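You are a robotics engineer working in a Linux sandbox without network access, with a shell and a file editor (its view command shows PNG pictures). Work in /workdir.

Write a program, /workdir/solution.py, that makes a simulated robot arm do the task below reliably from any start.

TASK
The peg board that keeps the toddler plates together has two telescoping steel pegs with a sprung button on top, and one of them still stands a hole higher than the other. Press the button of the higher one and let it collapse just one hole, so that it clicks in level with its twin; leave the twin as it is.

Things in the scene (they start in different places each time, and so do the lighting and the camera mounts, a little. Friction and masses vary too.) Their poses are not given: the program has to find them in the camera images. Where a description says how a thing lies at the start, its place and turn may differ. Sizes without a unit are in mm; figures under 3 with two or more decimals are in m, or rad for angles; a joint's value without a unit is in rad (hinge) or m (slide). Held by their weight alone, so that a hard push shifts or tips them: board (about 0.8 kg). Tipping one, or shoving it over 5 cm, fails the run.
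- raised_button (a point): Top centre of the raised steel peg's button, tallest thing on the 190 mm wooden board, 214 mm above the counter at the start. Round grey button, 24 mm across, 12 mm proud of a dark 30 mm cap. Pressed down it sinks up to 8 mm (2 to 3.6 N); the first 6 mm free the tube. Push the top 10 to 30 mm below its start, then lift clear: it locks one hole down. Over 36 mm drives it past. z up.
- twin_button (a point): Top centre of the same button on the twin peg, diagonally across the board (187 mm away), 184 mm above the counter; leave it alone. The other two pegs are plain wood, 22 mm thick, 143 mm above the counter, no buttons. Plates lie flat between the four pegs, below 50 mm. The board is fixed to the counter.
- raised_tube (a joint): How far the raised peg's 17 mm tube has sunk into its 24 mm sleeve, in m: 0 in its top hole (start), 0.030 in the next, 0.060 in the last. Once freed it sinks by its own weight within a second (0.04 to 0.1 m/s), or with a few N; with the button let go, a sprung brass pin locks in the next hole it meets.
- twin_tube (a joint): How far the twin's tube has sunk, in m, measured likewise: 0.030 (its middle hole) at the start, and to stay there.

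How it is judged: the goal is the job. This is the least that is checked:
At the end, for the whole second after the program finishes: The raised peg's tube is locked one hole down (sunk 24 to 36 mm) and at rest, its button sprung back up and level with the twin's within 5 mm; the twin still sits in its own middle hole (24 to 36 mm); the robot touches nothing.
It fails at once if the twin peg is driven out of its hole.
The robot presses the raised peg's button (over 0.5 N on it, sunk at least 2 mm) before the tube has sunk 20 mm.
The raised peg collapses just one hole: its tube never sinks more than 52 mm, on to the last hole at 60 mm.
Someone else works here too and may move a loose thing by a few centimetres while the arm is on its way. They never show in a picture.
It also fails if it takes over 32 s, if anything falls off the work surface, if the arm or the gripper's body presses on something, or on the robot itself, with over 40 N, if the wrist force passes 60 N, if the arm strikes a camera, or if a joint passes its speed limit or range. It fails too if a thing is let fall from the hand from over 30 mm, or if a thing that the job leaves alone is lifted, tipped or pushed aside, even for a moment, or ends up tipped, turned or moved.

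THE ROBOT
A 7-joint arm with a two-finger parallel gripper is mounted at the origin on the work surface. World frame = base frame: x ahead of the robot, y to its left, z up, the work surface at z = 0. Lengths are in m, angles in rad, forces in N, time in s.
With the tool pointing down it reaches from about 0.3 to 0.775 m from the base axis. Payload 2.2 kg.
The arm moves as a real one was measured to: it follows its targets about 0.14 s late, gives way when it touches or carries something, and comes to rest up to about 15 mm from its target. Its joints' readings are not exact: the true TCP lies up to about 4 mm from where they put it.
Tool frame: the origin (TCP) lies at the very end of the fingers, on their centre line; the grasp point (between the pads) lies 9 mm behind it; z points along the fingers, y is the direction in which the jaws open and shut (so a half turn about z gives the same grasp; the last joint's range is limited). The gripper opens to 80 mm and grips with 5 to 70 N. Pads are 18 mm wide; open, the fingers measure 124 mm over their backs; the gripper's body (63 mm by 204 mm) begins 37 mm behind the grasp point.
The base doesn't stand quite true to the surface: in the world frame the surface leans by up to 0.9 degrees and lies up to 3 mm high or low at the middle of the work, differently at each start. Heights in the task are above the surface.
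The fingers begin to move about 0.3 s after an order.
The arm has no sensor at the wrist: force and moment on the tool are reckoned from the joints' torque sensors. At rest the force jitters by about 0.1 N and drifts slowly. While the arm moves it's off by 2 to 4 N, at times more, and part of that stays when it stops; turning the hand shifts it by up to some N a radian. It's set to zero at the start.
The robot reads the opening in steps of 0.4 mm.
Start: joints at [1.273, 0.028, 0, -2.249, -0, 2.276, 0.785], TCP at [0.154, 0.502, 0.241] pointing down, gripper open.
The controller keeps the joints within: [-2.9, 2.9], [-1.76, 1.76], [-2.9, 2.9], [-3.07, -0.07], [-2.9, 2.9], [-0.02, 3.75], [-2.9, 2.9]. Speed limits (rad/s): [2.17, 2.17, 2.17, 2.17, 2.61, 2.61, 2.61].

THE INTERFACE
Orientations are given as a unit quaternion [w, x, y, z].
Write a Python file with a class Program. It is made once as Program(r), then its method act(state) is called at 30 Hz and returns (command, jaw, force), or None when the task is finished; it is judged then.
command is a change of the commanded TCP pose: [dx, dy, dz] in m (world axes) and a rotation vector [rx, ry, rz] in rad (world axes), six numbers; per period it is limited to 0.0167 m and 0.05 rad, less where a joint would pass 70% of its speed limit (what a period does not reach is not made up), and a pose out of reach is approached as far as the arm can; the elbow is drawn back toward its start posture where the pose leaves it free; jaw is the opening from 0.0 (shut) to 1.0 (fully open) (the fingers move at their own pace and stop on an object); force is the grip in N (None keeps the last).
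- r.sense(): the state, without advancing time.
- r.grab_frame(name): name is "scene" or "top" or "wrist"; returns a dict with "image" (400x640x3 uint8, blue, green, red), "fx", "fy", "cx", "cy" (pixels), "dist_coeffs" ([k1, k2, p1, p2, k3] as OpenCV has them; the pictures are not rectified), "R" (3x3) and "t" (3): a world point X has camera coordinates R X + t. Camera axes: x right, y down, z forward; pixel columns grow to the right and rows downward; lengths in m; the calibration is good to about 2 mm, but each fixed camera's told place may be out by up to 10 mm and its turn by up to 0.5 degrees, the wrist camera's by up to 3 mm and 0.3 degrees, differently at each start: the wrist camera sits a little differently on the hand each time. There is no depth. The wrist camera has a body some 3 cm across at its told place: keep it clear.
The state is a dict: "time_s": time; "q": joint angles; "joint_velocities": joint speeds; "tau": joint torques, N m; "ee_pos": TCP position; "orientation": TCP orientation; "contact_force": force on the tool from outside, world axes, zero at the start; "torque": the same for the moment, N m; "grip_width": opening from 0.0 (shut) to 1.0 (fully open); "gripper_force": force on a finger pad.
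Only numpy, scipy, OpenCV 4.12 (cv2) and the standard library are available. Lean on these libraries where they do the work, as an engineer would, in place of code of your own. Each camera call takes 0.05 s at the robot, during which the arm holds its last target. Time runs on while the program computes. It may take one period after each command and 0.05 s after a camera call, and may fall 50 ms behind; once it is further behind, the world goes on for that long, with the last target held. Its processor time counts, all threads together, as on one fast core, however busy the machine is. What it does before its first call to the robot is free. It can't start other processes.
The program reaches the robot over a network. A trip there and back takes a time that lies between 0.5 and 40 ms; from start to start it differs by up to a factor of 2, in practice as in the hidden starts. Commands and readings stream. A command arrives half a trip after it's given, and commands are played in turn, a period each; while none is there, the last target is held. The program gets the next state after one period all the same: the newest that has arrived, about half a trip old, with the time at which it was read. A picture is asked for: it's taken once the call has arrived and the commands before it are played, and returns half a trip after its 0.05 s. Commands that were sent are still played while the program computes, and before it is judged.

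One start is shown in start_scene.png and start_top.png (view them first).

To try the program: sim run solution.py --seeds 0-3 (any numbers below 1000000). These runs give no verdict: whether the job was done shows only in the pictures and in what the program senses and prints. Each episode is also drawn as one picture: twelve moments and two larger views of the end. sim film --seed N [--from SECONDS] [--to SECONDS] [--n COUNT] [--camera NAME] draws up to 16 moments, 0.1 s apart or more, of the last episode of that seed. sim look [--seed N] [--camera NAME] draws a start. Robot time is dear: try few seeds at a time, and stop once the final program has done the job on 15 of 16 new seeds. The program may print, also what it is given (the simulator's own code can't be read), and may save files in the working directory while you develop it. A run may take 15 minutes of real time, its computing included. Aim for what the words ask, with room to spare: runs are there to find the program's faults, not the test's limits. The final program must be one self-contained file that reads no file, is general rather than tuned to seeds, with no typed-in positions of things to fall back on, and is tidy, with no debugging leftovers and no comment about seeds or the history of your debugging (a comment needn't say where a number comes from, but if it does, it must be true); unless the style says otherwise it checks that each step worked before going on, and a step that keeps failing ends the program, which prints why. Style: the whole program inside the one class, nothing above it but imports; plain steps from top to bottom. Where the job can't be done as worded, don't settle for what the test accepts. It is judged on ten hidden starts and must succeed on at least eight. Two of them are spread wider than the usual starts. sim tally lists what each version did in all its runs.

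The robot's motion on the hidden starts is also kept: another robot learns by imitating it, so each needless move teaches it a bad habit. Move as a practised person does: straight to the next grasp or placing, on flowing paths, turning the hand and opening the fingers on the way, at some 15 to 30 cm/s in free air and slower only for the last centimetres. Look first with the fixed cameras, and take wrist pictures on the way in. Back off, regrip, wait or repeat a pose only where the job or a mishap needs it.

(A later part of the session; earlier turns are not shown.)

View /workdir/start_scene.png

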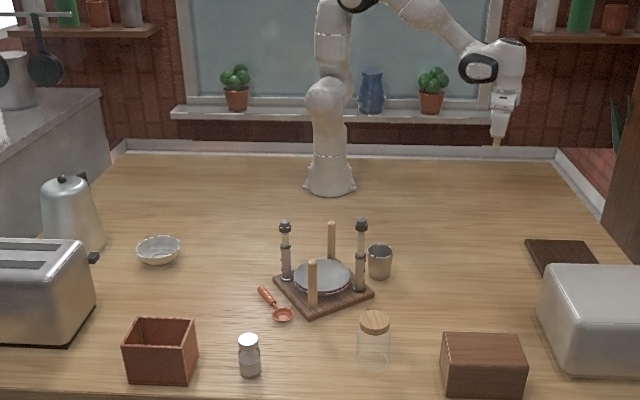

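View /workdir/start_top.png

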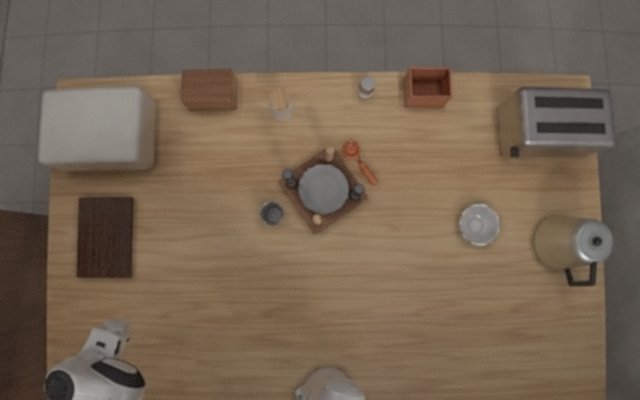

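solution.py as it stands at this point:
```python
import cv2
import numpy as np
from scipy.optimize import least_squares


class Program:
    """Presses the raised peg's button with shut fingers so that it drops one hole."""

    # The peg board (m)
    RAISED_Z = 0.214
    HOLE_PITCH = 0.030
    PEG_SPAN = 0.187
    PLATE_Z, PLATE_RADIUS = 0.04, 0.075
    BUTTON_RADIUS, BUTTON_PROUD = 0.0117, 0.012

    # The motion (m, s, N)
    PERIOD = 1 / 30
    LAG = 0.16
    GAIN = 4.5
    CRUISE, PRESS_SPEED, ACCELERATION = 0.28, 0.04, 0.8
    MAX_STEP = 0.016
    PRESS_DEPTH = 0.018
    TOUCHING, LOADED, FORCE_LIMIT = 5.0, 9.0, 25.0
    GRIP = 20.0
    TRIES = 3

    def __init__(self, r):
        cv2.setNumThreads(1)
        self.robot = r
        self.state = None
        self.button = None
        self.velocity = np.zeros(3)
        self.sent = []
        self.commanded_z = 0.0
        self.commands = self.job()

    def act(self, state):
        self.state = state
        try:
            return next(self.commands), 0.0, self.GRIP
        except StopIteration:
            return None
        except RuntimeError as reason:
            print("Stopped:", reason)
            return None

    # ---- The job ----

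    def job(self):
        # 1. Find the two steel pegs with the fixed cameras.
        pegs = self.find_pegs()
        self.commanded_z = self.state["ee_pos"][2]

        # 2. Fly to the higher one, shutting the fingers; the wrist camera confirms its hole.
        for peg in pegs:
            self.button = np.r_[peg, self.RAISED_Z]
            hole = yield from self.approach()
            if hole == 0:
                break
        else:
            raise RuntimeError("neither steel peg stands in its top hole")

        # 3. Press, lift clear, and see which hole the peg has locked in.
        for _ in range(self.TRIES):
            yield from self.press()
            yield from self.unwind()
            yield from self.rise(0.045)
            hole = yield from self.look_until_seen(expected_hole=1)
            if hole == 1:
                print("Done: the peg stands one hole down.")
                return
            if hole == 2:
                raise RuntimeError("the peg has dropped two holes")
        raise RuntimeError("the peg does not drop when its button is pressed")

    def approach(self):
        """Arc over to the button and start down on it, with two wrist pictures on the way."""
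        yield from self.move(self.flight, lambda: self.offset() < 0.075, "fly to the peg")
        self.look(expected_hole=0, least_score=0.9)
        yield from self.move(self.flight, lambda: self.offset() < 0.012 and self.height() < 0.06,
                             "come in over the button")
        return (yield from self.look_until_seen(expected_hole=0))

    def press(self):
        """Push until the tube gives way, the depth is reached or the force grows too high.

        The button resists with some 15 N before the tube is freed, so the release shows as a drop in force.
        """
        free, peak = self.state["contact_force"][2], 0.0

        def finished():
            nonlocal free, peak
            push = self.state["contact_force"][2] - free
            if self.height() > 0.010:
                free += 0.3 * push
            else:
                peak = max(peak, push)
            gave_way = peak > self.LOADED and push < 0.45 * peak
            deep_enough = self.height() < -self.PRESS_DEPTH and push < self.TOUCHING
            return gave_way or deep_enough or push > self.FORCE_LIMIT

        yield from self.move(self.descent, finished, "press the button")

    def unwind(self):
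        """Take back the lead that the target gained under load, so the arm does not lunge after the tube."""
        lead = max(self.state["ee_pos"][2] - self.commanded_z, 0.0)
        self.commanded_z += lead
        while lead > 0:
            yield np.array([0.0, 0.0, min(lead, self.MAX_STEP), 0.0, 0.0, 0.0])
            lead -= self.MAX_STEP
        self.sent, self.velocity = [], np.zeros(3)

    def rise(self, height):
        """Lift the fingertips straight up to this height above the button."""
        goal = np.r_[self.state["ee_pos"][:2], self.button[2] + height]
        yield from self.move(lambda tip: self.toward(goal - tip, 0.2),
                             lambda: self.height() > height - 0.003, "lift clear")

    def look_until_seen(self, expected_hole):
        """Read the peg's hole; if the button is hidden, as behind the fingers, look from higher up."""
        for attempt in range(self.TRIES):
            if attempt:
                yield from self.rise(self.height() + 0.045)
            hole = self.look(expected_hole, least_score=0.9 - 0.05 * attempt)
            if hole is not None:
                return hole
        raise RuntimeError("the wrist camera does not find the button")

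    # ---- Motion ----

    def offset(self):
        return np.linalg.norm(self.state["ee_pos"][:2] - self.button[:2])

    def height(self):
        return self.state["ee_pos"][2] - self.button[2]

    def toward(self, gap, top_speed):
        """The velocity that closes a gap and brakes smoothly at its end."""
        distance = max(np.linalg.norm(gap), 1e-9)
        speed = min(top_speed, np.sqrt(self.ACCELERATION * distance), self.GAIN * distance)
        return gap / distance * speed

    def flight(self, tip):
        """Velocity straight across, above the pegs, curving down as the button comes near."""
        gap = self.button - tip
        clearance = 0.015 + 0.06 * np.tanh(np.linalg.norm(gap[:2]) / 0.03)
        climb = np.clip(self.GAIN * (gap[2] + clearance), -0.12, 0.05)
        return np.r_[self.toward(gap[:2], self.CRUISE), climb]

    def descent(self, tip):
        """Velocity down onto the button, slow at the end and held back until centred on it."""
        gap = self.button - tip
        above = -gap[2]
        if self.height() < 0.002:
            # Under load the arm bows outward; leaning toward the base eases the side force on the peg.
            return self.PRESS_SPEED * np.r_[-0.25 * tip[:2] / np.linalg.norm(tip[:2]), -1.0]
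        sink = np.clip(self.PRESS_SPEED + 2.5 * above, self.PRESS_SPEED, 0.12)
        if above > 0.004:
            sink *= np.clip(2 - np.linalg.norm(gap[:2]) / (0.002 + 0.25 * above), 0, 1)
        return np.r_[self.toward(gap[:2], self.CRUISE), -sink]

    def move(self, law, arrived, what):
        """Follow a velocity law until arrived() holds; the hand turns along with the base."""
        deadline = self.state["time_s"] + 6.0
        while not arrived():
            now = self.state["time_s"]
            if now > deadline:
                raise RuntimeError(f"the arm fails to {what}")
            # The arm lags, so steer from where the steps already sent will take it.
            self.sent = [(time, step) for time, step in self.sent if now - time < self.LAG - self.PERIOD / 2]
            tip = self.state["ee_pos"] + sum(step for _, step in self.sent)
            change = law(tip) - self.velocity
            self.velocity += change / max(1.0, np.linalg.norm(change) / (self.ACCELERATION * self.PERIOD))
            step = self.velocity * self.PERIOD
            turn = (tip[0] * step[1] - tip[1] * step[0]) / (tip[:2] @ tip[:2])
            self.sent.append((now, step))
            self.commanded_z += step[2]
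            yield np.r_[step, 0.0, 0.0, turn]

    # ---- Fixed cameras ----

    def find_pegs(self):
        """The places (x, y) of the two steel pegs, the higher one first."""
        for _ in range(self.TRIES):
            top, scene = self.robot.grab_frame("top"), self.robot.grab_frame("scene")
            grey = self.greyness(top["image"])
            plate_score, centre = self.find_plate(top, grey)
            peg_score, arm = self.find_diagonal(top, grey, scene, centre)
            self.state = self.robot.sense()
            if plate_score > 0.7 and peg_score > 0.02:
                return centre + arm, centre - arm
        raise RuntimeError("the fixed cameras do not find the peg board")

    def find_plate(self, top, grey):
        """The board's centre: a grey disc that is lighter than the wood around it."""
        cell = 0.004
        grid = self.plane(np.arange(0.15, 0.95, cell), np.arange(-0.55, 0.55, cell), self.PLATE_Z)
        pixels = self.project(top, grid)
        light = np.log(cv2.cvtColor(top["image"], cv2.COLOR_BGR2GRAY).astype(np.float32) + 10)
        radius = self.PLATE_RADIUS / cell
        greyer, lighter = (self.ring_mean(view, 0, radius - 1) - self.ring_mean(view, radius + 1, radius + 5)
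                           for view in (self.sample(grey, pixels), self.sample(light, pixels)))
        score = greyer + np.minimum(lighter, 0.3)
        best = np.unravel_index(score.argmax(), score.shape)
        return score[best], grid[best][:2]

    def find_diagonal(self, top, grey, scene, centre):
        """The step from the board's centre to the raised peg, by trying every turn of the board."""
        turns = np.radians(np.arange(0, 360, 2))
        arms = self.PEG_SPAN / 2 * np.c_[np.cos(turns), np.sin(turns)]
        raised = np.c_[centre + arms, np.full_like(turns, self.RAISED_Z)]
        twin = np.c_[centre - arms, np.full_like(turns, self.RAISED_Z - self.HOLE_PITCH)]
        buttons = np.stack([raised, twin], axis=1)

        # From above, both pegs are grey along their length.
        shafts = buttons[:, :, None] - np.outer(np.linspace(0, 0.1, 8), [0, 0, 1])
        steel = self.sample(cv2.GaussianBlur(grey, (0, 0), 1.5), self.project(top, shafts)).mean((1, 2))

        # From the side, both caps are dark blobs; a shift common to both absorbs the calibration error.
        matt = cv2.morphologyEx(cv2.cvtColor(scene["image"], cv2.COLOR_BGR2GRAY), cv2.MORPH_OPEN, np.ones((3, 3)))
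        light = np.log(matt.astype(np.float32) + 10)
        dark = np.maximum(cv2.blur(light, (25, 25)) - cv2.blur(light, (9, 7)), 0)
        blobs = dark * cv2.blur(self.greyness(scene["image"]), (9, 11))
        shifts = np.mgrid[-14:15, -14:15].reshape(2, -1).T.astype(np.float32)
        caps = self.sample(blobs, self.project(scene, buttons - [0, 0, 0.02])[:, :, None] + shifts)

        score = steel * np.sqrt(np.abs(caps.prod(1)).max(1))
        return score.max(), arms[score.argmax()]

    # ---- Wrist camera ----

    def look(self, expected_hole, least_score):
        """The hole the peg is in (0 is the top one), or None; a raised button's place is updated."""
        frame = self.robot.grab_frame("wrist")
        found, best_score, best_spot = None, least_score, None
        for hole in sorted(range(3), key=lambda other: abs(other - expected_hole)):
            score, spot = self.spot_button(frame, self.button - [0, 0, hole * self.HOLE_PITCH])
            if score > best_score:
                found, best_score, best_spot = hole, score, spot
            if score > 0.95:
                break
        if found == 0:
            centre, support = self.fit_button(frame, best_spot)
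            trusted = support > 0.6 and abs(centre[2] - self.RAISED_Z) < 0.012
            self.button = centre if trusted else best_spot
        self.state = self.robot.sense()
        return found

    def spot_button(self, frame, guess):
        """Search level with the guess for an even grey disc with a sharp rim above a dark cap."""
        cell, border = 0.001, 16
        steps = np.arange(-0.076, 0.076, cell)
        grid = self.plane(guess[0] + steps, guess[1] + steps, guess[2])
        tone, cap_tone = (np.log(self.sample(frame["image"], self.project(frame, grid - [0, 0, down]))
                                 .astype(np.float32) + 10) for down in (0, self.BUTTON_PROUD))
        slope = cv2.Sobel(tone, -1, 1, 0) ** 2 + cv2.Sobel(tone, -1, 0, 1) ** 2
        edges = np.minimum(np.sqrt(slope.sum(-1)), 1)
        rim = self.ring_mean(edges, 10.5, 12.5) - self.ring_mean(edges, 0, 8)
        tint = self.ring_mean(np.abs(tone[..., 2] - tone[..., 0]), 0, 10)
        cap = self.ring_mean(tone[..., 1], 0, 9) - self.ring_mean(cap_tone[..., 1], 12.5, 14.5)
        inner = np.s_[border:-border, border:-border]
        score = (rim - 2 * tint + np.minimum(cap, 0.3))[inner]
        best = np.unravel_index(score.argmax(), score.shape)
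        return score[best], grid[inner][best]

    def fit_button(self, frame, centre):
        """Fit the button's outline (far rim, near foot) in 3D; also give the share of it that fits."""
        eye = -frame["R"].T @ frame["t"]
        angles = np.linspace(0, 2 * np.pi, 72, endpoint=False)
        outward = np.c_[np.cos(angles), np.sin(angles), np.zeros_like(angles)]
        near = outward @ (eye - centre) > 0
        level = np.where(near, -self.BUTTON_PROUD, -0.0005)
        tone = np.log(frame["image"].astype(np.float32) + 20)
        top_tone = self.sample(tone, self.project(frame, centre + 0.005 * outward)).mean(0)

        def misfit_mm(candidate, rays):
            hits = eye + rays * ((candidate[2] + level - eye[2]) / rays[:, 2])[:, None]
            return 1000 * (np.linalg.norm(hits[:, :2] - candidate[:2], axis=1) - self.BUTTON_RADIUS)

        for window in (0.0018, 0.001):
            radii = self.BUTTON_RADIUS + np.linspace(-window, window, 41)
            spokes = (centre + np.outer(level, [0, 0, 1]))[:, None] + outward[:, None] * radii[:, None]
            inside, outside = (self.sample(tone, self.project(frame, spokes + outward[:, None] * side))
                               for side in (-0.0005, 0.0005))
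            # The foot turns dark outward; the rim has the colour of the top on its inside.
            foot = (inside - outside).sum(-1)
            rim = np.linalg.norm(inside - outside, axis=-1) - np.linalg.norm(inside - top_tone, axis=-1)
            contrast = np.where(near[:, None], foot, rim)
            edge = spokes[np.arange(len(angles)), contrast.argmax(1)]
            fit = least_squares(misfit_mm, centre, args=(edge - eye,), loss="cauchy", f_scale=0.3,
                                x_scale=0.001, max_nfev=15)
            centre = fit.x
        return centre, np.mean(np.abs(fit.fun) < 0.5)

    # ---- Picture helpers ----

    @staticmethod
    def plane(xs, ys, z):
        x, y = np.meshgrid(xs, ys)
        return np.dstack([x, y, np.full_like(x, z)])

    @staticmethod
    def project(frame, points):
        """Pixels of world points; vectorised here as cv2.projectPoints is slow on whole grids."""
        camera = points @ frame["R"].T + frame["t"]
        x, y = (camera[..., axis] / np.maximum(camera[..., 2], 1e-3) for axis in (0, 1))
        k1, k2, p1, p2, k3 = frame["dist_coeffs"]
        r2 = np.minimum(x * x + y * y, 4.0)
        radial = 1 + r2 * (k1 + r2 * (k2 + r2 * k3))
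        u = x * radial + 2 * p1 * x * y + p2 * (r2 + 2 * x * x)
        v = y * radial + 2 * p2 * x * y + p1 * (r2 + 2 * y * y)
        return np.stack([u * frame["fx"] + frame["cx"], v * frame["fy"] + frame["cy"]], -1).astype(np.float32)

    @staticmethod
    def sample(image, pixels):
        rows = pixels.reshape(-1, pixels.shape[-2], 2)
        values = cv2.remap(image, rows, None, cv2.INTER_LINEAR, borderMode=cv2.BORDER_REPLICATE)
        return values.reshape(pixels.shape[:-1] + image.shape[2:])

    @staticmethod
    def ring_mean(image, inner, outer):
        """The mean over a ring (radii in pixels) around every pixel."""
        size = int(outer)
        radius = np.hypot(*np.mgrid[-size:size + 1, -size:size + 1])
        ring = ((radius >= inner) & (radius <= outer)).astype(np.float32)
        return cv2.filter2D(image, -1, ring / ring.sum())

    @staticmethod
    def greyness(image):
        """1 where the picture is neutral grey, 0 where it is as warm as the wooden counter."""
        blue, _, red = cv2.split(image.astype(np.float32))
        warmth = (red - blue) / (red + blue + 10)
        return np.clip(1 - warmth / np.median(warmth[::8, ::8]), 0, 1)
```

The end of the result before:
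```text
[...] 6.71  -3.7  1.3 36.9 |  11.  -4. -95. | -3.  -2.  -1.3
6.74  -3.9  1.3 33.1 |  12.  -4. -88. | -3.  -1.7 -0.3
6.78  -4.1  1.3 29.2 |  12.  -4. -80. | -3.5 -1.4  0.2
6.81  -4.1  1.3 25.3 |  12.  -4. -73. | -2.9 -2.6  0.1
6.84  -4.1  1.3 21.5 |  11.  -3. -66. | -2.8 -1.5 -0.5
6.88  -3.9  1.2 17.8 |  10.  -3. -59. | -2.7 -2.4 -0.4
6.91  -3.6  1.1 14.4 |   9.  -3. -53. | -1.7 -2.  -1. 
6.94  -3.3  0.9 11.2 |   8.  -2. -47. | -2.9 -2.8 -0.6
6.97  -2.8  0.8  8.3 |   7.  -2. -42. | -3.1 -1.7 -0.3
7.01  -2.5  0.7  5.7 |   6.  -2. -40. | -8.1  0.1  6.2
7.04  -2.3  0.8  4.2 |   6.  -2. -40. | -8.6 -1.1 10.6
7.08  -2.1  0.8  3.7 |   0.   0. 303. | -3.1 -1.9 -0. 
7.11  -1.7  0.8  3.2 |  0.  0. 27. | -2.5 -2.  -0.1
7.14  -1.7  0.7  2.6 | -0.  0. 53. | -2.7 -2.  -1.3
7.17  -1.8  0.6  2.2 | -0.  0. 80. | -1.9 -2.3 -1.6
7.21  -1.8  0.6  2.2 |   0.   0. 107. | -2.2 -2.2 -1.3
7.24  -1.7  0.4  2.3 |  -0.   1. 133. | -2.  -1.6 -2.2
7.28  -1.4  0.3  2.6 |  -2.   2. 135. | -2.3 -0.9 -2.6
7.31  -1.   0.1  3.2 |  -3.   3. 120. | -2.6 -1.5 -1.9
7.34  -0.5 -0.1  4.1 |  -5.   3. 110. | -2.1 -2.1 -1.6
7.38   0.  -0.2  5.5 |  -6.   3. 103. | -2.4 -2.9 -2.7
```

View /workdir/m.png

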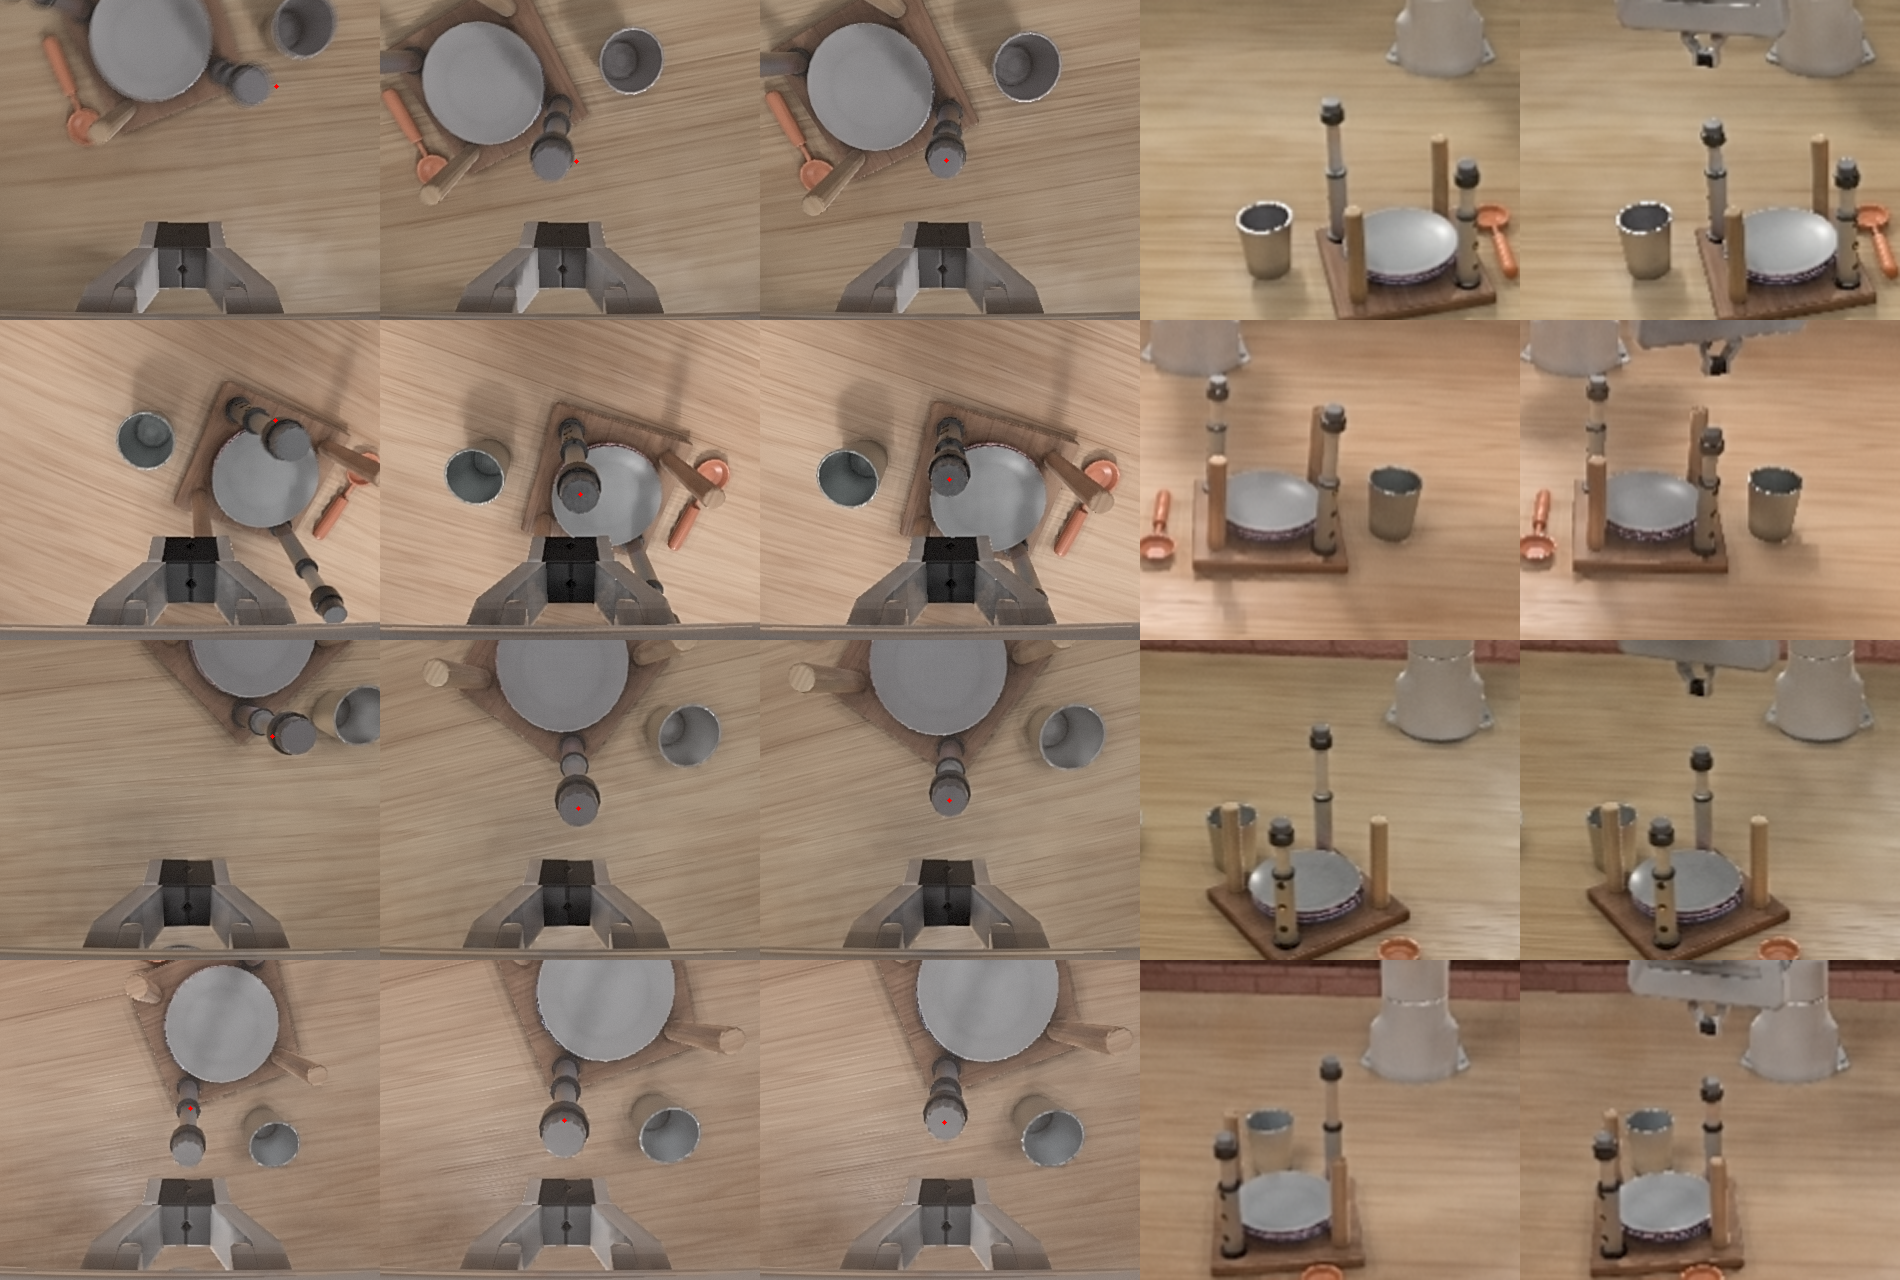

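```bash
cd /workdir; cp solution.py old.py; python3 - <<'E'
s=open('solution.py').read()
def rep(a,b):
    global s
    assert a in s,a; s=s.replace(a,b)
rep('''        edges = np.minimum(np.sqrt(slope.sum(-1)), 1)
''','''        edges = np.sqrt(slope.sum(-1))
        contrast = np.clip(np.percentile(edges, 90), 0.5, 1.0)
        edges = np.minimum(edges / contrast, 1)
''')
rep("np.minimum(cap, 0.3)","np.minimum(cap / contrast, 0.3)")
rep('''        free, peak = self.state["contact_force"][2], 0.0
''','''        free, peak, touch_height = self.state["contact_force"][2], 0.0, self.height()
''')
rep("nonlocal free, peak\n","nonlocal free, peak, touch_height\n")
rep('''            else:
                peak = max(peak, push)
            gave_way = peak > self.LOADED and push < 0.45 * peak
''','''            if peak < self.TOUCHING:
                touch_height = self.height()
            if self.height() <= 0.010:
                peak = max(peak, push)
            # Asking for some travel tells the release from the rebound after the first touch.
            gave_way = peak > self.LOADED and push < 0.45 * peak and self.height() < touch_height - 0.003
''')
rep('''            if self.height() > 0.010:
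                free += 0.3 * push
            if peak < self.TOUCHING:
                touch_height = self.height()
            if self.height() <= 0.010:
''','''            if peak < self.TOUCHING:
                touch_height = self.height()
            if self.height() > 0.010:
                free += 0.3 * push
            else:
''')
rep('''self.state["ee_pos"][2] - self.commanded_z, 0.0)''','''self.state["ee_pos"][2] - self.FOLLOW_THROUGH - self.commanded_z, 0.0)''')
rep("    PRESS_DEPTH = 0.018\n","    PRESS_DEPTH, FOLLOW_THROUGH = 0.018, 0.008\n")
rep("self.PRESS_SPEED + 2.5 * above,","self.PRESS_SPEED + 2.5 * (above - 0.004),")
open('solution.py','w').write(s)
E
cat > st.py <<'E'
import pickle,numpy as np,glob
import solution,old
p=solution.Program(None);o=old.Program(None)
for fn in sorted(glob.glob('d/r_*')):
    log,fr,*_=pickle.load(open(fn,'rb')); last=None
    for f,g,st in fr:
        if f is last: continue
        last=f
        print(fn,round(st['time_s'],1),*[[round(float(q.spot_button(f,np.r_[g[:2],z])[0]),2) for z in (.214,.184,.154)] for q in (o,p)])
E
python3 st.py
```

```text
d/r_102553.pkl 2.7 [1.06, 0.76, 0.68] [1.07, 0.76, 0.68]
d/r_102553.pkl 3.1 [1.06, 0.73, 0.63] [1.06, 0.73, 0.63]
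d/r_102553.pkl 5.3 [0.6, 1.08, 0.76] [0.6, 1.08, 0.76]
d/r_107485.pkl 2.9 [1.11, 0.77, 0.67] [1.11, 0.77, 0.67]
d/r_107485.pkl 3.3 [1.09, 0.75, 0.65] [1.09, 0.75, 0.65]
d/r_107485.pkl 5.6 [0.57, 1.09, 0.75] [0.57, 1.09, 0.75]
d/r_188800.pkl 3.0 [1.14, 0.98, 0.74] [1.14, 0.98, 0.74]
d/r_188800.pkl 3.4 [1.02, 0.92, 0.72] [1.02, 0.92, 0.72]
d/r_188800.pkl 5.6 [0.77, 1.02, 0.9] [0.77, 1.02, 0.9]
d/r_196625.pkl 2.5 [1.04, 0.75, 0.66] [1.06, 0.76, 0.67]
d/r_196625.pkl 3.1 [0.59, 0.73, 0.36] [0.59, 0.75, 0.39]
d/r_196625.pkl 4.0 [0.89, 0.74, 0.35] [0.9, 0.77, 0.39]
d/r_196625.pkl 6.2 [0.98, 0.68, 0.59] [0.98, 0.69, 0.6]
d/r_196625.pkl 7.8 [0.54, 1.02, 0.74] [0.54, 1.03, 0.76]
d/r_210517.pkl 2.7 [1.08, 0.72, 0.62] [1.1, 0.77, 0.64]
d/r_210517.pkl 3.2 [1.03, 0.73, 0.6] [1.03, 0.73, 0.63]
d/r_210517.pkl 5.4 [0.49, 0.98, 0.75] [0.49, 0.98, 0.78]
d/r_238461.pkl 2.9 [1.1, 0.76, 0.67] [1.1, 0.76, 0.67]
d/r_238461.pkl 3.5 [0.94, 0.82, 0.83] [0.94, 0.82, 0.83]
d/r_238461.pkl 6.3 [0.64, 0.98, 0.71] [0.64, 0.98, 0.71]
d/r_283118.pkl 2.2 [1.08, 0.69, 0.59] [1.1, 0.77, 0.67]
d/r_283118.pkl 2.7 [1.11, 0.69, 0.59] [1.11, 0.71, 0.65]
d/r_283118.pkl 4.8 [1.12, 0.76, 0.67] [1.12, 0.76, 0.68]
d/r_283118.pkl 7.0 [0.48, 1.11, 0.72] [0.48, 1.11, 0.76]
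d/r_37446.pkl 2.0 [1.04, 0.72, 0.69] [1.04, 0.72, 0.69]
d/r_37446.pkl 2.5 [0.9, 0.76, 0.79] [0.9, 0.76, 0.79]
d/r_37446.pkl 4.6 [0.72, 0.97, 0.71] [0.72, 0.97, 0.71]
d/r_376710.pkl 1.6 [0.61, 1.11, 0.94] [0.61, 1.11, 0.94]
d/r_376710.pkl 2.1 [0.58, 1.16, 0.96] [0.58, 1.16, 0.96]
d/r_376710.pkl 2.9 [0.96, 0.74, 0.65] [0.96, 0.74, 0.65]
d/r_376710.pkl 3.3 [1.13, 0.81, 0.72] [1.13, 0.81, 0.72]
d/r_376710.pkl 5.3 [0.68, 1.11, 0.87] [0.68, 1.11, 0.87]
d/r_377570.pkl 1.1 [1.14, 0.74, 0.66] [1.14, 0.74, 0.66]
d/r_377570.pkl 1.6 [1.01, 0.71, 0.61] [1.01, 0.71, 0.61]
d/r_377570.pkl 3.7 [0.57, 1.01, 0.72] [0.57, 1.01, 0.72]
d/r_44287.pkl 3.1 [1.12, 0.84, 0.71] [1.12, 0.84, 0.71]
d/r_44287.pkl 3.5 [0.96, 0.78, 0.66] [0.96, 0.78, 0.66]
d/r_44287.pkl 5.6 [0.68, 0.94, 0.82] [0.68, 0.94, 0.82]
d/r_70464.pkl 2.7 [1.01, 0.78, 0.58] [1.04, 0.8, 0.6]
d/r_70464.pkl 3.2 [0.87, 0.67, 0.52] [0.87, 0.69, 0.57]
d/r_70464.pkl 5.2 [0.39, 0.82, 0.66] [0.39, 0.84, 0.72]
d/r_70846.pkl 2.7 [1.04, 0.78, 0.73] [1.04, 0.78, 0.73]
d/r_70846.pkl 3.1 [1.04, 0.8, 0.66] [1.04, 0.8, 0.66]
d/r_70846.pkl 5.2 [0.61, 1.06, 0.78] [0.61, 1.06, 0.78]
d/r_88440.pkl 2.8 [0.7, 0.75, 0.7] [0.83, 0.91, 0.77]
d/r_88440.pkl 3.2 [0.95, 0.75, 0.62] [0.95, 0.75, 0.63]
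d/r_88440.pkl 5.3 [0.48, 1.0, 0.78] [0.48, 1.0, 0.78]
```

```bash
cd /workdir; python3 - <<'E'
s=open('solution.py').read()
def rep(a,b,new):
    global s
    i=s.index(a); j=s.index(b,i); s=s[:i]+new+s[j:]
rep("        # 2. Fly","    def press(",'''        # 2. Fly to the higher one, shutting the fingers; the wrist camera confirms its height.
        for peg in pegs:
            self.button = np.r_[peg, self.RAISED_Z]
            yield from self.approach()
            if (yield from self.confirm_button()):
                break
        else:
            raise RuntimeError("the wrist camera finds no raised button")

        # 3. Press, lift clear, and see which hole the peg has locked in.
        for _ in range(self.TRIES):
            yield from self.press()
            yield from self.unwind()
            yield from self.rise(0.045)
            hole = self.read_hole()
            if hole == 1:
                print("Done: the peg stands one hole down.")
                return
            if hole == 2:
                raise RuntimeError("the peg has dropped two holes")
            if not (yield from self.confirm_button()):
                raise RuntimeError("the button is not seen in any hole after the press")
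        raise RuntimeError("the peg does not drop when its button is pressed")

    def approach(self):
        """Arc over to the button and start down on it, with a wrist picture on the way."""
        yield from self.move(self.flight, lambda: self.offset() < 0.075, "fly to the peg")
        self.measure_button()
        yield from self.move(self.flight, lambda: self.offset() < 0.012 and self.height() < 0.06,
                             "come in over the button")

    def confirm_button(self):
        """Measure the raised button; if it is hidden, as behind the fingers, look from higher up."""
        for attempt in range(self.TRIES):
            if attempt:
                yield from self.rise(self.height() + 0.045)
            if self.measure_button():
                return True
        return False

''')
rep("    def look_until_seen","    # ---- Motion","")
rep("    def look(self","        grid = self.plane(guess",'''    def measure_button(self):
        """Update the raised button's place from a wrist picture; False if it is not seen."""
        frame = self.robot.grab_frame("wrist")
        score, spot = self.spot_button(frame, self.button, reach=0.06)
        seen = score > 0.8
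        if seen:
            centre, support = self.fit_button(frame, spot)
            if support < 0.6 or centre[2] > self.RAISED_Z + 0.012:
                self.button = spot
            elif centre[2] > self.RAISED_Z - 0.6 * self.HOLE_PITCH:
                self.button = centre
            else:
                seen = False
        self.state = self.robot.sense()
        return seen

    def read_hole(self):
        """How many holes down the button now stands on the peg's axis, or None if it is not there."""
        frame = self.robot.grab_frame("wrist")
        scores = [self.spot_button(frame, self.button - [0, 0, hole * self.HOLE_PITCH], reach=0.005)[0]
                  for hole in range(3)]
        self.state = self.robot.sense()
        return int(np.argmax(scores)) if max(scores) > 0.7 else None

    def spot_button(self, frame, guess, reach):
        """Search level with the guess for an even grey disc with a sharp rim above a dark cap."""
        cell, border = 0.001, 16
        size = round(reach / cell) + border
        steps = np.arange(-size, size + 1) * cell
''')
open('solution.py','w').write(s)
E
cat > st.py <<'E'
import pickle,numpy as np,glob
import solution
p=solution.Program(None)
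for fn in sorted(glob.glob('d/r_*')):
    log,fr,*_=pickle.load(open(fn,'rb')); last=None; b=log[-1][2]; o=[]
    for f,g,st in fr:
        if f is last: continue
        last=f; o.append([round(float(p.spot_button(f,b-[0,0,z],.005)[0]),2) for z in (0,.03,.06)])
    print(fn,o[-2:])
E
python3 st.py
python3 - <<'E'
s=open('mkdev.sh').read()
s=s.replace("def spot_button(s,f,g):","def spot_button(s,f,g,reach):").replace("spot_button(f,g);","spot_button(f,g,reach);")
i=s.index("    def look(");j=s.index("    def unwind")
s=s[:i]+'''    def measure_button(s):
        s.txt='  t %.2f h %.0f'%(s.state['time_s'],s.height()*1e3); o=super().measure_button(); print(s.txt,'->',o); return o
    def read_hole(s):
        s.txt='  t %.2f h %.0f'%(s.state['time_s'],s.height()*1e3); o=super().read_hole(); print(s.txt,'->',o); return o
'''+s[j:]
open('mkdev.sh','w').write(s)
E
bash mkdev.sh
(cat dev.py; cat <<E
Dev=Program
class Program(Dev):
    n=0
    def measure_button(s):
        o=super().measure_button(); s.n+=1
        if s.n==1: s.button[:2]+=0.035*s.button[:2]/np.linalg.norm(s.button[:2])
        return o
E
) > x_shift.py
(cat dev.py; cat <<E
Dev=Program
class Program(Dev):
    def find_pegs(s): return super().find_pegs()[::-1]
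E
) > x_swap.py
sim run x_shift.py --seeds 9 | grep -v drawn;sim run x_swap.py --seeds 102 | grep -v drawn
```

```text
d/r_102553.pkl [[1.07, 0.33, 0.12], [-0.16, 1.06, 0.49]]
d/r_107485.pkl [[1.07, 0.41, 0.13], [-0.08, 1.04, 0.44]]
d/r_188800.pkl [[1.02, 0.23, -0.02], [0.53, 1.02, 0.39]]
d/r_196625.pkl [[0.98, 0.22, 0.18], [-0.06, 0.99, 0.47]]
d/r_210517.pkl [[0.98, 0.19, -0.18], [0.03, 0.96, 0.26]]
d/r_238461.pkl [[0.92, -0.63, 0.24], [0.37, 0.99, 0.47]]
d/r_283118.pkl [[1.1, 0.49, -0.05], [-0.37, 1.11, 0.53]]
d/r_37446.pkl [[0.9, 0.26, 0.0], [0.5, 0.97, 0.33]]
d/r_376710.pkl [[1.14, 0.48, 0.25], [0.28, 1.12, 0.36]]
d/r_377570.pkl [[1.01, 0.51, -0.02], [0.14, 1.01, 0.55]]
d/r_44287.pkl [[1.0, 0.41, 0.07], [-0.1, 0.98, 0.53]]
d/r_70464.pkl [[1.01, 0.19, 0.16], [-0.3, 0.94, 0.31]]
d/r_70846.pkl [[1.06, 0.41, -0.0], [0.04, 1.03, 0.37]]
d/r_88440.pkl [[0.95, 0.44, -0.23], [-0.04, 1.0, 0.33]]
seed 9: ran (8.26 s)
  peaks (forces smoothed over 0.04 s; joint_speed as a share of its limit): {'wrist_N': 13.96, 'joint_speed': 0.31}
  printed:
    fixed 1.19 0.12 [430. -83.]
      t 2.50 h 80 [z214 sc1.06 losdrop -20] sup 0.65 [424.9 -90.4 210.7] -> True
      t 3.09 h 58 [z211 sc0.61 losdrop -52] -> False
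      t 4.01 h 96 [z211 sc0.93 losdrop -65] sup 0.62 [426.4 -89.3 215.5] -> True
      release t 6.06 h -9.7 lead 25.0 peak [-4.3  1.2 13.5] touch [-1.1  0.3 -3.5] slide [-0.   0.1 -5.1]
      t 6.86 h 43 [z215 sc0.02 losdrop 12] [z185 sc0.96 losdrop 28] [z155 sc0.29 losdrop 46] -> 1
    Done: the peg stands one hole down.
    DEPTH 18.7 d/r_196625.pkl
1 run
seed 102: ran (9.31 s)
  peaks (forces smoothed over 0.04 s; joint_speed as a share of its limit): {'wrist_N': 12.82, 'joint_speed': 0.46}
  printed:
    fixed 1.13 0.2 [729. -46.]
      t 2.37 h 76 [z214 sc0.93 losdrop 5] sup 0.56 [552.3  52.5 221. ] -> True
      t 2.75 h 59 [z214 sc0.47 losdrop 142] -> False
      t 3.67 h 96 [z214 sc0.60 losdrop 19] -> False
      t 4.39 h 142 [z214 sc0.76 losdrop 9] -> False
      t 5.28 h 91 [z214 sc1.19 losdrop -54] sup 0.82 [714.  -50.7 211.5] -> True
      t 5.66 h 58 [z212 sc1.01 losdrop 2] sup 0.69 [716.1 -51.5 212.9] -> True
      release t 7.17 h -10.2 lead 22.7 peak [-2.8  0.1 15. ] touch [ 2.   1.1 -3.5] slide [-0.2  0.1 -5. ]
      t 7.91 h 43 [z213 sc0.53 losdrop -10] [z183 sc1.02 losdrop 30] [z153 sc0.44 losdrop 46] -> 1
    Done: the peg stands one hole down.
    DEPTH 21.3 d/r_188800.pkl
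1 run
```

```bash
cd /workdir; sed -n 1,175p solution.py; awk 'length>115' solution.py; sim run solution.py --seeds 200-207 | grep -v printed
```

```text
import cv2
import numpy as np
from scipy.optimize import least_squares


class Program:
    """Presses the raised peg's button with shut fingers so that it drops one hole."""

    # The peg board (m)
    RAISED_Z = 0.214
    HOLE_PITCH = 0.030
    PEG_SPAN = 0.187
    PLATE_Z, PLATE_RADIUS = 0.04, 0.075
    BUTTON_RADIUS, BUTTON_PROUD = 0.0117, 0.012

    # The motion (m, s, N)
    PERIOD = 1 / 30
    LAG = 0.16
    GAIN = 4.5
    CRUISE, PRESS_SPEED, ACCELERATION = 0.28, 0.04, 0.8
    MAX_STEP = 0.016
    PRESS_DEPTH, FOLLOW_THROUGH = 0.018, 0.008
    TOUCHING, LOADED, FORCE_LIMIT = 5.0, 9.0, 25.0
    GRIP = 20.0
    TRIES = 3

    def __init__(self, r):
        cv2.setNumThreads(1)
        self.robot = r
        self.state = None
        self.button = None
        self.velocity = np.zeros(3)
        self.sent = []
        self.commanded_z = 0.0
        self.commands = self.job()

    def act(self, state):
        self.state = state
        try:
            return next(self.commands), 0.0, self.GRIP
        except StopIteration:
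            return None
        except RuntimeError as reason:
            print("Stopped:", reason)
            return None

    # ---- The job ----

    def job(self):
        # 1. Find the two steel pegs with the fixed cameras.
        pegs = self.find_pegs()
        self.commanded_z = self.state["ee_pos"][2]

        # 2. Fly to the higher one, shutting the fingers; the wrist camera confirms its height.
        for peg in pegs:
            self.button = np.r_[peg, self.RAISED_Z]
            yield from self.approach()
            if (yield from self.confirm_button()):
                break
        else:
            raise RuntimeError("the wrist camera finds no raised button")

        # 3. Press, lift clear, and see which hole the peg has locked in.
        for _ in range(self.TRIES):
            yield from self.press()
            yield from self.unwind()
            yield from self.rise(0.045)
            hole = self.read_hole()
            if hole == 1:
                print("Done: the peg stands one hole down.")
                return
            if hole == 2:
                raise RuntimeError("the peg has dropped two holes")
            if not (yield from self.confirm_button()):
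                raise RuntimeError("the button is not seen in any hole after the press")
        raise RuntimeError("the peg does not drop when its button is pressed")

    def approach(self):
        """Arc over to the button and start down on it, with a wrist picture on the way."""
        yield from self.move(self.flight, lambda: self.offset() < 0.075, "fly to the peg")
        self.measure_button()
        yield from self.move(self.flight, lambda: self.offset() < 0.012 and self.height() < 0.06,
                             "come in over the button")

    def confirm_button(self):
        """Measure the raised button; if it is hidden, as behind the fingers, look from higher up."""
        for attempt in range(self.TRIES):
            if attempt:
                yield from self.rise(self.height() + 0.045)
            if self.measure_button():
                return True
        return False

    def press(self):
        """Push until the tube gives way, the depth is reached or the force grows too high.

        The button resists with some 15 N before the tube is freed, so the release shows as a drop in force.
        """
        free, peak, touch_height = self.state["contact_force"][2], 0.0, self.height()

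        def finished():
            nonlocal free, peak, touch_height
            push = self.state["contact_force"][2] - free
            if peak < self.TOUCHING:
                touch_height = self.height()
            if self.height() > 0.010:
                free += 0.3 * push
            else:
                peak = max(peak, push)
            # Asking for some travel tells the release from the rebound after the first touch.
            gave_way = peak > self.LOADED and push < 0.45 * peak and self.height() < touch_height - 0.003
            deep_enough = self.height() < -self.PRESS_DEPTH and push < self.TOUCHING
            return gave_way or deep_enough or push > self.FORCE_LIMIT

        yield from self.move(self.descent, finished, "press the button")

    def unwind(self):
        """Take back the lead that the target gained under load, so the arm does not lunge after the tube."""
        lead = max(self.state["ee_pos"][2] - self.FOLLOW_THROUGH - self.commanded_z, 0.0)
        self.commanded_z += lead
        while lead > 0:
            yield np.array([0.0, 0.0, min(lead, self.MAX_STEP), 0.0, 0.0, 0.0])
            lead -= self.MAX_STEP
        self.sent, self.velocity = [], np.zeros(3)

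    def rise(self, height):
        """Lift the fingertips straight up to this height above the button."""
        goal = np.r_[self.state["ee_pos"][:2], self.button[2] + height]
        yield from self.move(lambda tip: self.toward(goal - tip, 0.2),
                             lambda: self.height() > height - 0.003, "lift clear")

    # ---- Motion ----

    def offset(self):
        return np.linalg.norm(self.state["ee_pos"][:2] - self.button[:2])

    def height(self):
        return self.state["ee_pos"][2] - self.button[2]

    def toward(self, gap, top_speed):
        """The velocity that closes a gap and brakes smoothly at its end."""
        distance = max(np.linalg.norm(gap), 1e-9)
        speed = min(top_speed, np.sqrt(self.ACCELERATION * distance), self.GAIN * distance)
        return gap / distance * speed

    def flight(self, tip):
        """Velocity straight across, above the pegs, curving down as the button comes near."""
        gap = self.button - tip
        clearance = 0.015 + 0.06 * np.tanh(np.linalg.norm(gap[:2]) / 0.03)
        climb = np.clip(self.GAIN * (gap[2] + clearance), -0.12, 0.05)
        return np.r_[self.toward(gap[:2], self.CRUISE), climb]

    def descent(self, tip):
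        """Velocity down onto the button, slow at the end and held back until centred on it."""
        gap = self.button - tip
        above = -gap[2]
        if self.height() < 0.002:
            # Under load the arm bows outward; leaning toward the base eases the side force on the peg.
            return self.PRESS_SPEED * np.r_[-0.25 * tip[:2] / np.linalg.norm(tip[:2]), -1.0]
        sink = np.clip(self.PRESS_SPEED + 2.5 * (above - 0.004), self.PRESS_SPEED, 0.12)
        if above > 0.004:
            sink *= np.clip(2 - np.linalg.norm(gap[:2]) / (0.002 + 0.25 * above), 0, 1)
        return np.r_[self.toward(gap[:2], self.CRUISE), -sink]

    def move(self, law, arrived, what):
        """Follow a velocity law until arrived() holds; the hand turns along with the base."""
        deadline = self.state["time_s"] + 6.0
        while not arrived():
            now = self.state["time_s"]
            if now > deadline:
                raise RuntimeError(f"the arm fails to {what}")
            # The arm lags, so steer from where the steps already sent will take it.
            self.sent = [(time, step) for time, step in self.sent if now - time < self.LAG - self.PERIOD / 2]
            tip = self.state["ee_pos"] + sum(step for _, step in self.sent)
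            change = law(tip) - self.velocity
seed 200: ran (6.79 s)
  peaks (forces smoothed over 0.04 s; joint_speed as a share of its limit): {'wrist_N': 14.58, 'joint_speed': 0.36}
    Done: the peg stands one hole down.
seed 201: ran (6.56 s)
  peaks (forces smoothed over 0.04 s; joint_speed as a share of its limit): {'wrist_N': 14.23, 'joint_speed': 0.29}
    Done: the peg stands one hole down.
seed 202: ran (5.99 s)
  peaks (forces smoothed over 0.04 s; joint_speed as a share of its limit): {'wrist_N': 15.47, 'joint_speed': 0.26}
    Done: the peg stands one hole down.
seed 203: ran (6.49 s)
  peaks (forces smoothed over 0.04 s; joint_speed as a share of its limit): {'wrist_N': 14.87, 'joint_speed': 0.25}
    Done: the peg stands one hole down.
seed 204: ran (6.49 s)
  peaks (forces smoothed over 0.04 s; joint_speed as a share of its limit): {'wrist_N': 15.53, 'joint_speed': 0.31}
    Done: the peg stands one hole down.
seed 205: ran (6.99 s)
  peaks (forces smoothed over 0.04 s; joint_speed as a share of its limit): {'wrist_N': 15.08, 'joint_speed': 0.29}
    Done: the peg stands one hole down.
seed 206: ran (6.89 s)
  peaks (forces smoothed over 0.04 s; joint_speed as a share of its limit): {'wrist_N': 14.03, 'joint_speed': 0.36}
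    Done: the peg stands one hole down.
seed 207: ran (6.69 s)
  peaks (forces smoothed over 0.04 s; joint_speed as a share of its limit): {'wrist_N': 15.57, 'joint_speed': 0.28}
    Done: the peg stands one hole down.
seed 200 drawn, picture: /workdir/pics/film_44_200.png
seed 201 drawn, picture: /workdir/pics/film_44_201.png
seed 202 drawn, picture: /workdir/pics/film_44_202.png
seed 203 drawn, picture: /workdir/pics/film_44_203.png
seed 204 drawn, picture: /workdir/pics/film_44_204.png
seed 205 drawn, picture: /workdir/pics/film_44_205.png
seed 206 drawn, picture: /workdir/pics/film_44_206.png
seed 207 drawn, picture: /workdir/pics/film_44_207.png
8 run
```

```bash
cd /workdir; sim run solution.py --seeds 208-215 | grep -v -E "printed|drawn"; sim tally | tail -8
for s in $(seq 200 215); do sim film --seed $s --from 0 --to 30 --n 2 --camera scene; done > films.txt; tail -2 films.txt; python3 -c "
import cv2;print(cv2.imread(open('films.txt').read().split()[-1]).shape)"
```

View /workdir/pics/film_44_205.png

```text
seed 208: ran (6.32 s)
  peaks (forces smoothed over 0.04 s; joint_speed as a share of its limit): {'wrist_N': 14.98, 'joint_speed': 0.22}
    Done: the peg stands one hole down.
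seed 209: ran (6.46 s)
  peaks (forces smoothed over 0.04 s; joint_speed as a share of its limit): {'wrist_N': 13.53, 'joint_speed': 0.25}
    Done: the peg stands one hole down.
seed 210: ran (5.56 s)
  peaks (forces smoothed over 0.04 s; joint_speed as a share of its limit): {'wrist_N': 12.8, 'joint_speed': 0.17}
    Done: the peg stands one hole down.
seed 211: ran (6.82 s)
  peaks (forces smoothed over 0.04 s; joint_speed as a share of its limit): {'wrist_N': 14.91, 'joint_speed': 0.32}
    Done: the peg stands one hole down.
seed 212: ran (6.16 s)
  peaks (forces smoothed over 0.04 s; joint_speed as a share of its limit): {'wrist_N': 13.8, 'joint_speed': 0.25}
    Done: the peg stands one hole down.
seed 213: ran (6.36 s)
  peaks (forces smoothed over 0.04 s; joint_speed as a share of its limit): {'wrist_N': 14.35, 'joint_speed': 0.3}
    Done: the peg stands one hole down.
seed 214: ran (6.75 s)
  peaks (forces smoothed over 0.04 s; joint_speed as a share of its limit): {'wrist_N': 15.21, 'joint_speed': 0.3}
    Done: the peg stands one hole down.
seed 215: ran (18.51 s)
  peaks (forces smoothed over 0.04 s; joint_speed as a share of its limit): {'wrist_N': 1.5, 'joint_speed': 0.42}
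    Stopped: the peg does not drop when its button is pressed
8 run
version 7, dev.py: 4 runs, on seeds 0,2,7-8; peak wrist force 15 N, highest fall 0 mm, largest shift of a thing to be left alone 0 mm
version 8, x_swap.py: 1 runs, on seeds 5; peak wrist force 14 N, highest fall 0 mm, largest shift of a thing to be left alone 0 mm
version 9, x_shift.py: 2 runs, on seeds 6,9; peak wrist force 14 N, highest fall 0 mm, largest shift of a thing to be left alone 0 mm
version 10, x_shift.py: 1 runs, on seeds 9; peak wrist force 10 N, highest fall 0 mm, largest shift of a thing to be left alone 1 mm
version 11, dev.py: 6 runs, on seeds 100-105; peak wrist force 15 N, highest fall 0 mm, largest shift of a thing to be left alone 0 mm
version 12, x_shift.py: 1 runs, on seeds 9; peak wrist force 14 N, highest fall 0 mm, largest shift of a thing to be left alone 0 mm
version 13, x_swap.py: 1 runs, on seeds 102; peak wrist force 13 N, highest fall 0 mm, largest shift of a thing to be left alone 0 mm
version 14, solution.py as it stands: 16 runs, on seeds 200-215; peak wrist force 16 N, highest fall 0 mm, largest shift of a thing to be left alone 0 mm
picture: /workdir/pics/part_16_214.png
picture: /workdir/pics/part_17_215.png
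(450, 1200, 3)
```

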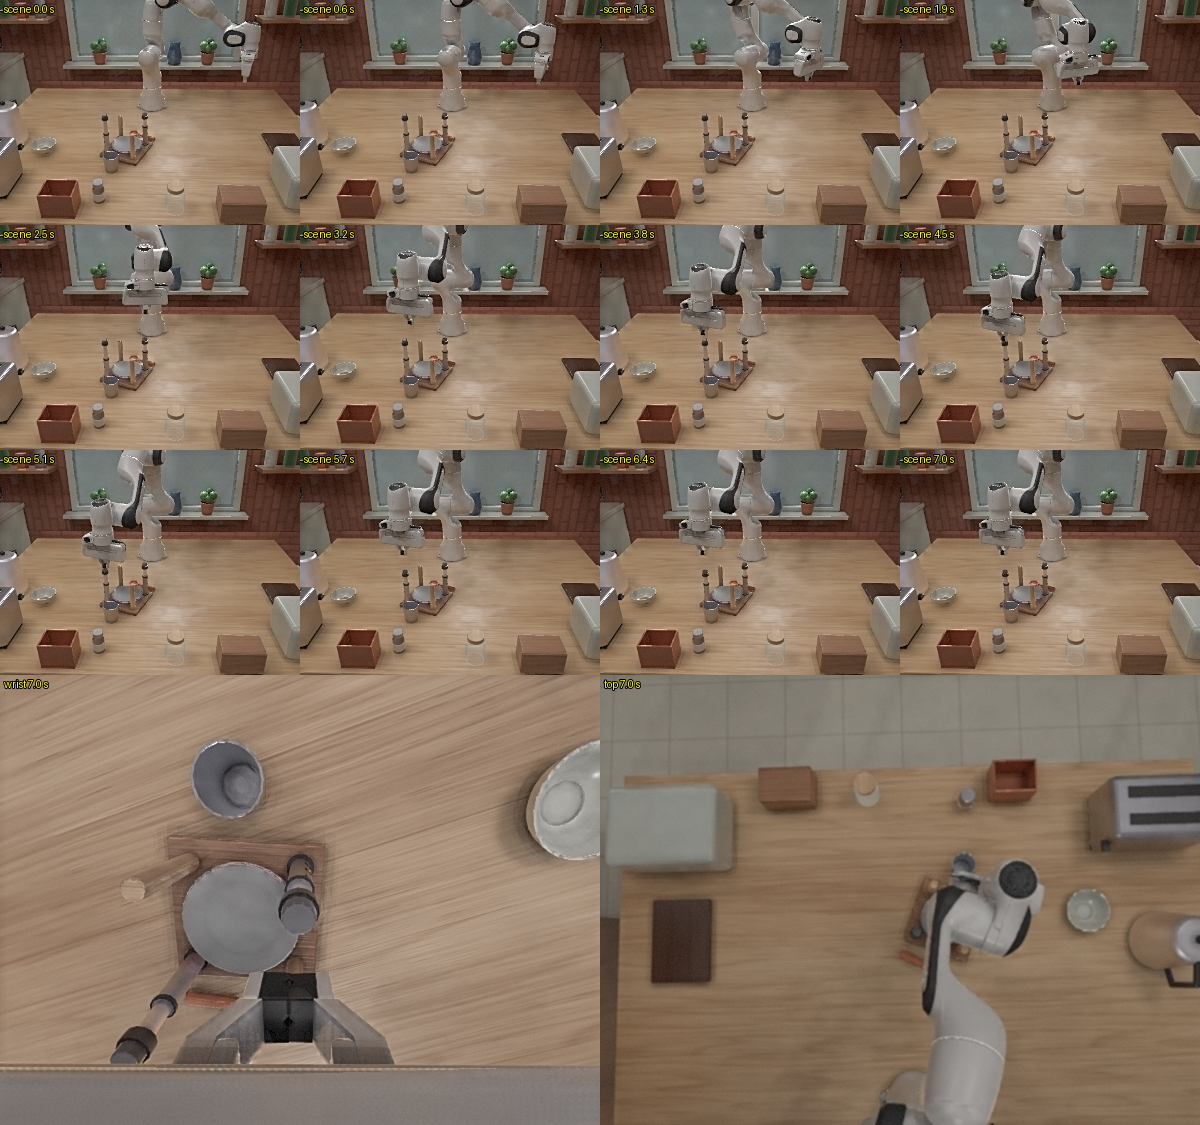

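```bash
cd /workdir; cp $(ls -t pics/film_*_215.png | head -1) m.png; sim run dev.py --seeds 215 | grep -v drawn
```

View /workdir/m.png

```text
seed 215: ran (18.56 s)
  peaks (forces smoothed over 0.04 s; joint_speed as a share of its limit): {'wrist_N': 1.5, 'joint_speed': 0.42}
  printed:
    fixed 1.11 0.16 [ 691. -164.]
      t 3.23 h 76 [z214 sc0.95 losdrop 21] sup 0.62 [ 697.6 -161.8  204.7] -> True
      t 3.69 h 59 [z205 sc0.77 losdrop 28] -> False
      t 4.58 h 96 [z205 sc0.84 losdrop 26] sup 0.71 [ 711.3 -171.   217.5] -> True
      release t 6.33 h -19.1 lead 4.9 peak [-0.6 -0.4  0.9] touch None slide None
      t 7.06 h 43 [z218 sc0.34 losdrop 13] [z188 sc0.25 losdrop 19] [z158 sc-0.39 losdrop 75] -> None
      t 7.11 h 45 [z218 sc0.67 losdrop -15] -> False
      t 7.83 h 88 [z218 sc0.70 losdrop -29] -> False
      t 8.51 h 132 [z218 sc0.86 losdrop -5] sup 0.65 [ 714.5 -174.2  231.3] -> True
      release t 10.63 h -18.7 lead 5.2 peak [0.6 1.1 1. ] touch None slide None
      t 11.37 h 43 [z218 sc0.34 losdrop 5] [z188 sc0.43 losdrop 17] [z158 sc-0.29 losdrop 79] -> None
      t 11.42 h 45 [z218 sc0.66 losdrop -20] -> False
      t 12.13 h 88 [z218 sc0.73 losdrop 6] -> False
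      t 12.82 h 132 [z218 sc0.89 losdrop -3] sup 0.69 [ 713.  -174.5  229.8] -> True
      release t 14.93 h -18.5 lead 5.2 peak [ 0.6 -1.1  1.1] touch None slide None
      t 15.67 h 43 [z218 sc0.32 losdrop 7] [z188 sc0.53 losdrop 17] [z158 sc-0.37 losdrop 43] -> None
      t 15.72 h 45 [z218 sc0.66 losdrop -20] -> False
      t 16.44 h 88 [z218 sc0.73 losdrop 9] -> False
      t 17.16 h 133 [z218 sc0.91 losdrop 0] sup 0.75 [ 711.8 -174.1  227.5] -> True
    Stopped: the peg does not drop when its button is pressed
    DEPTH 23.3 d/r_167448.pkl
1 run
```

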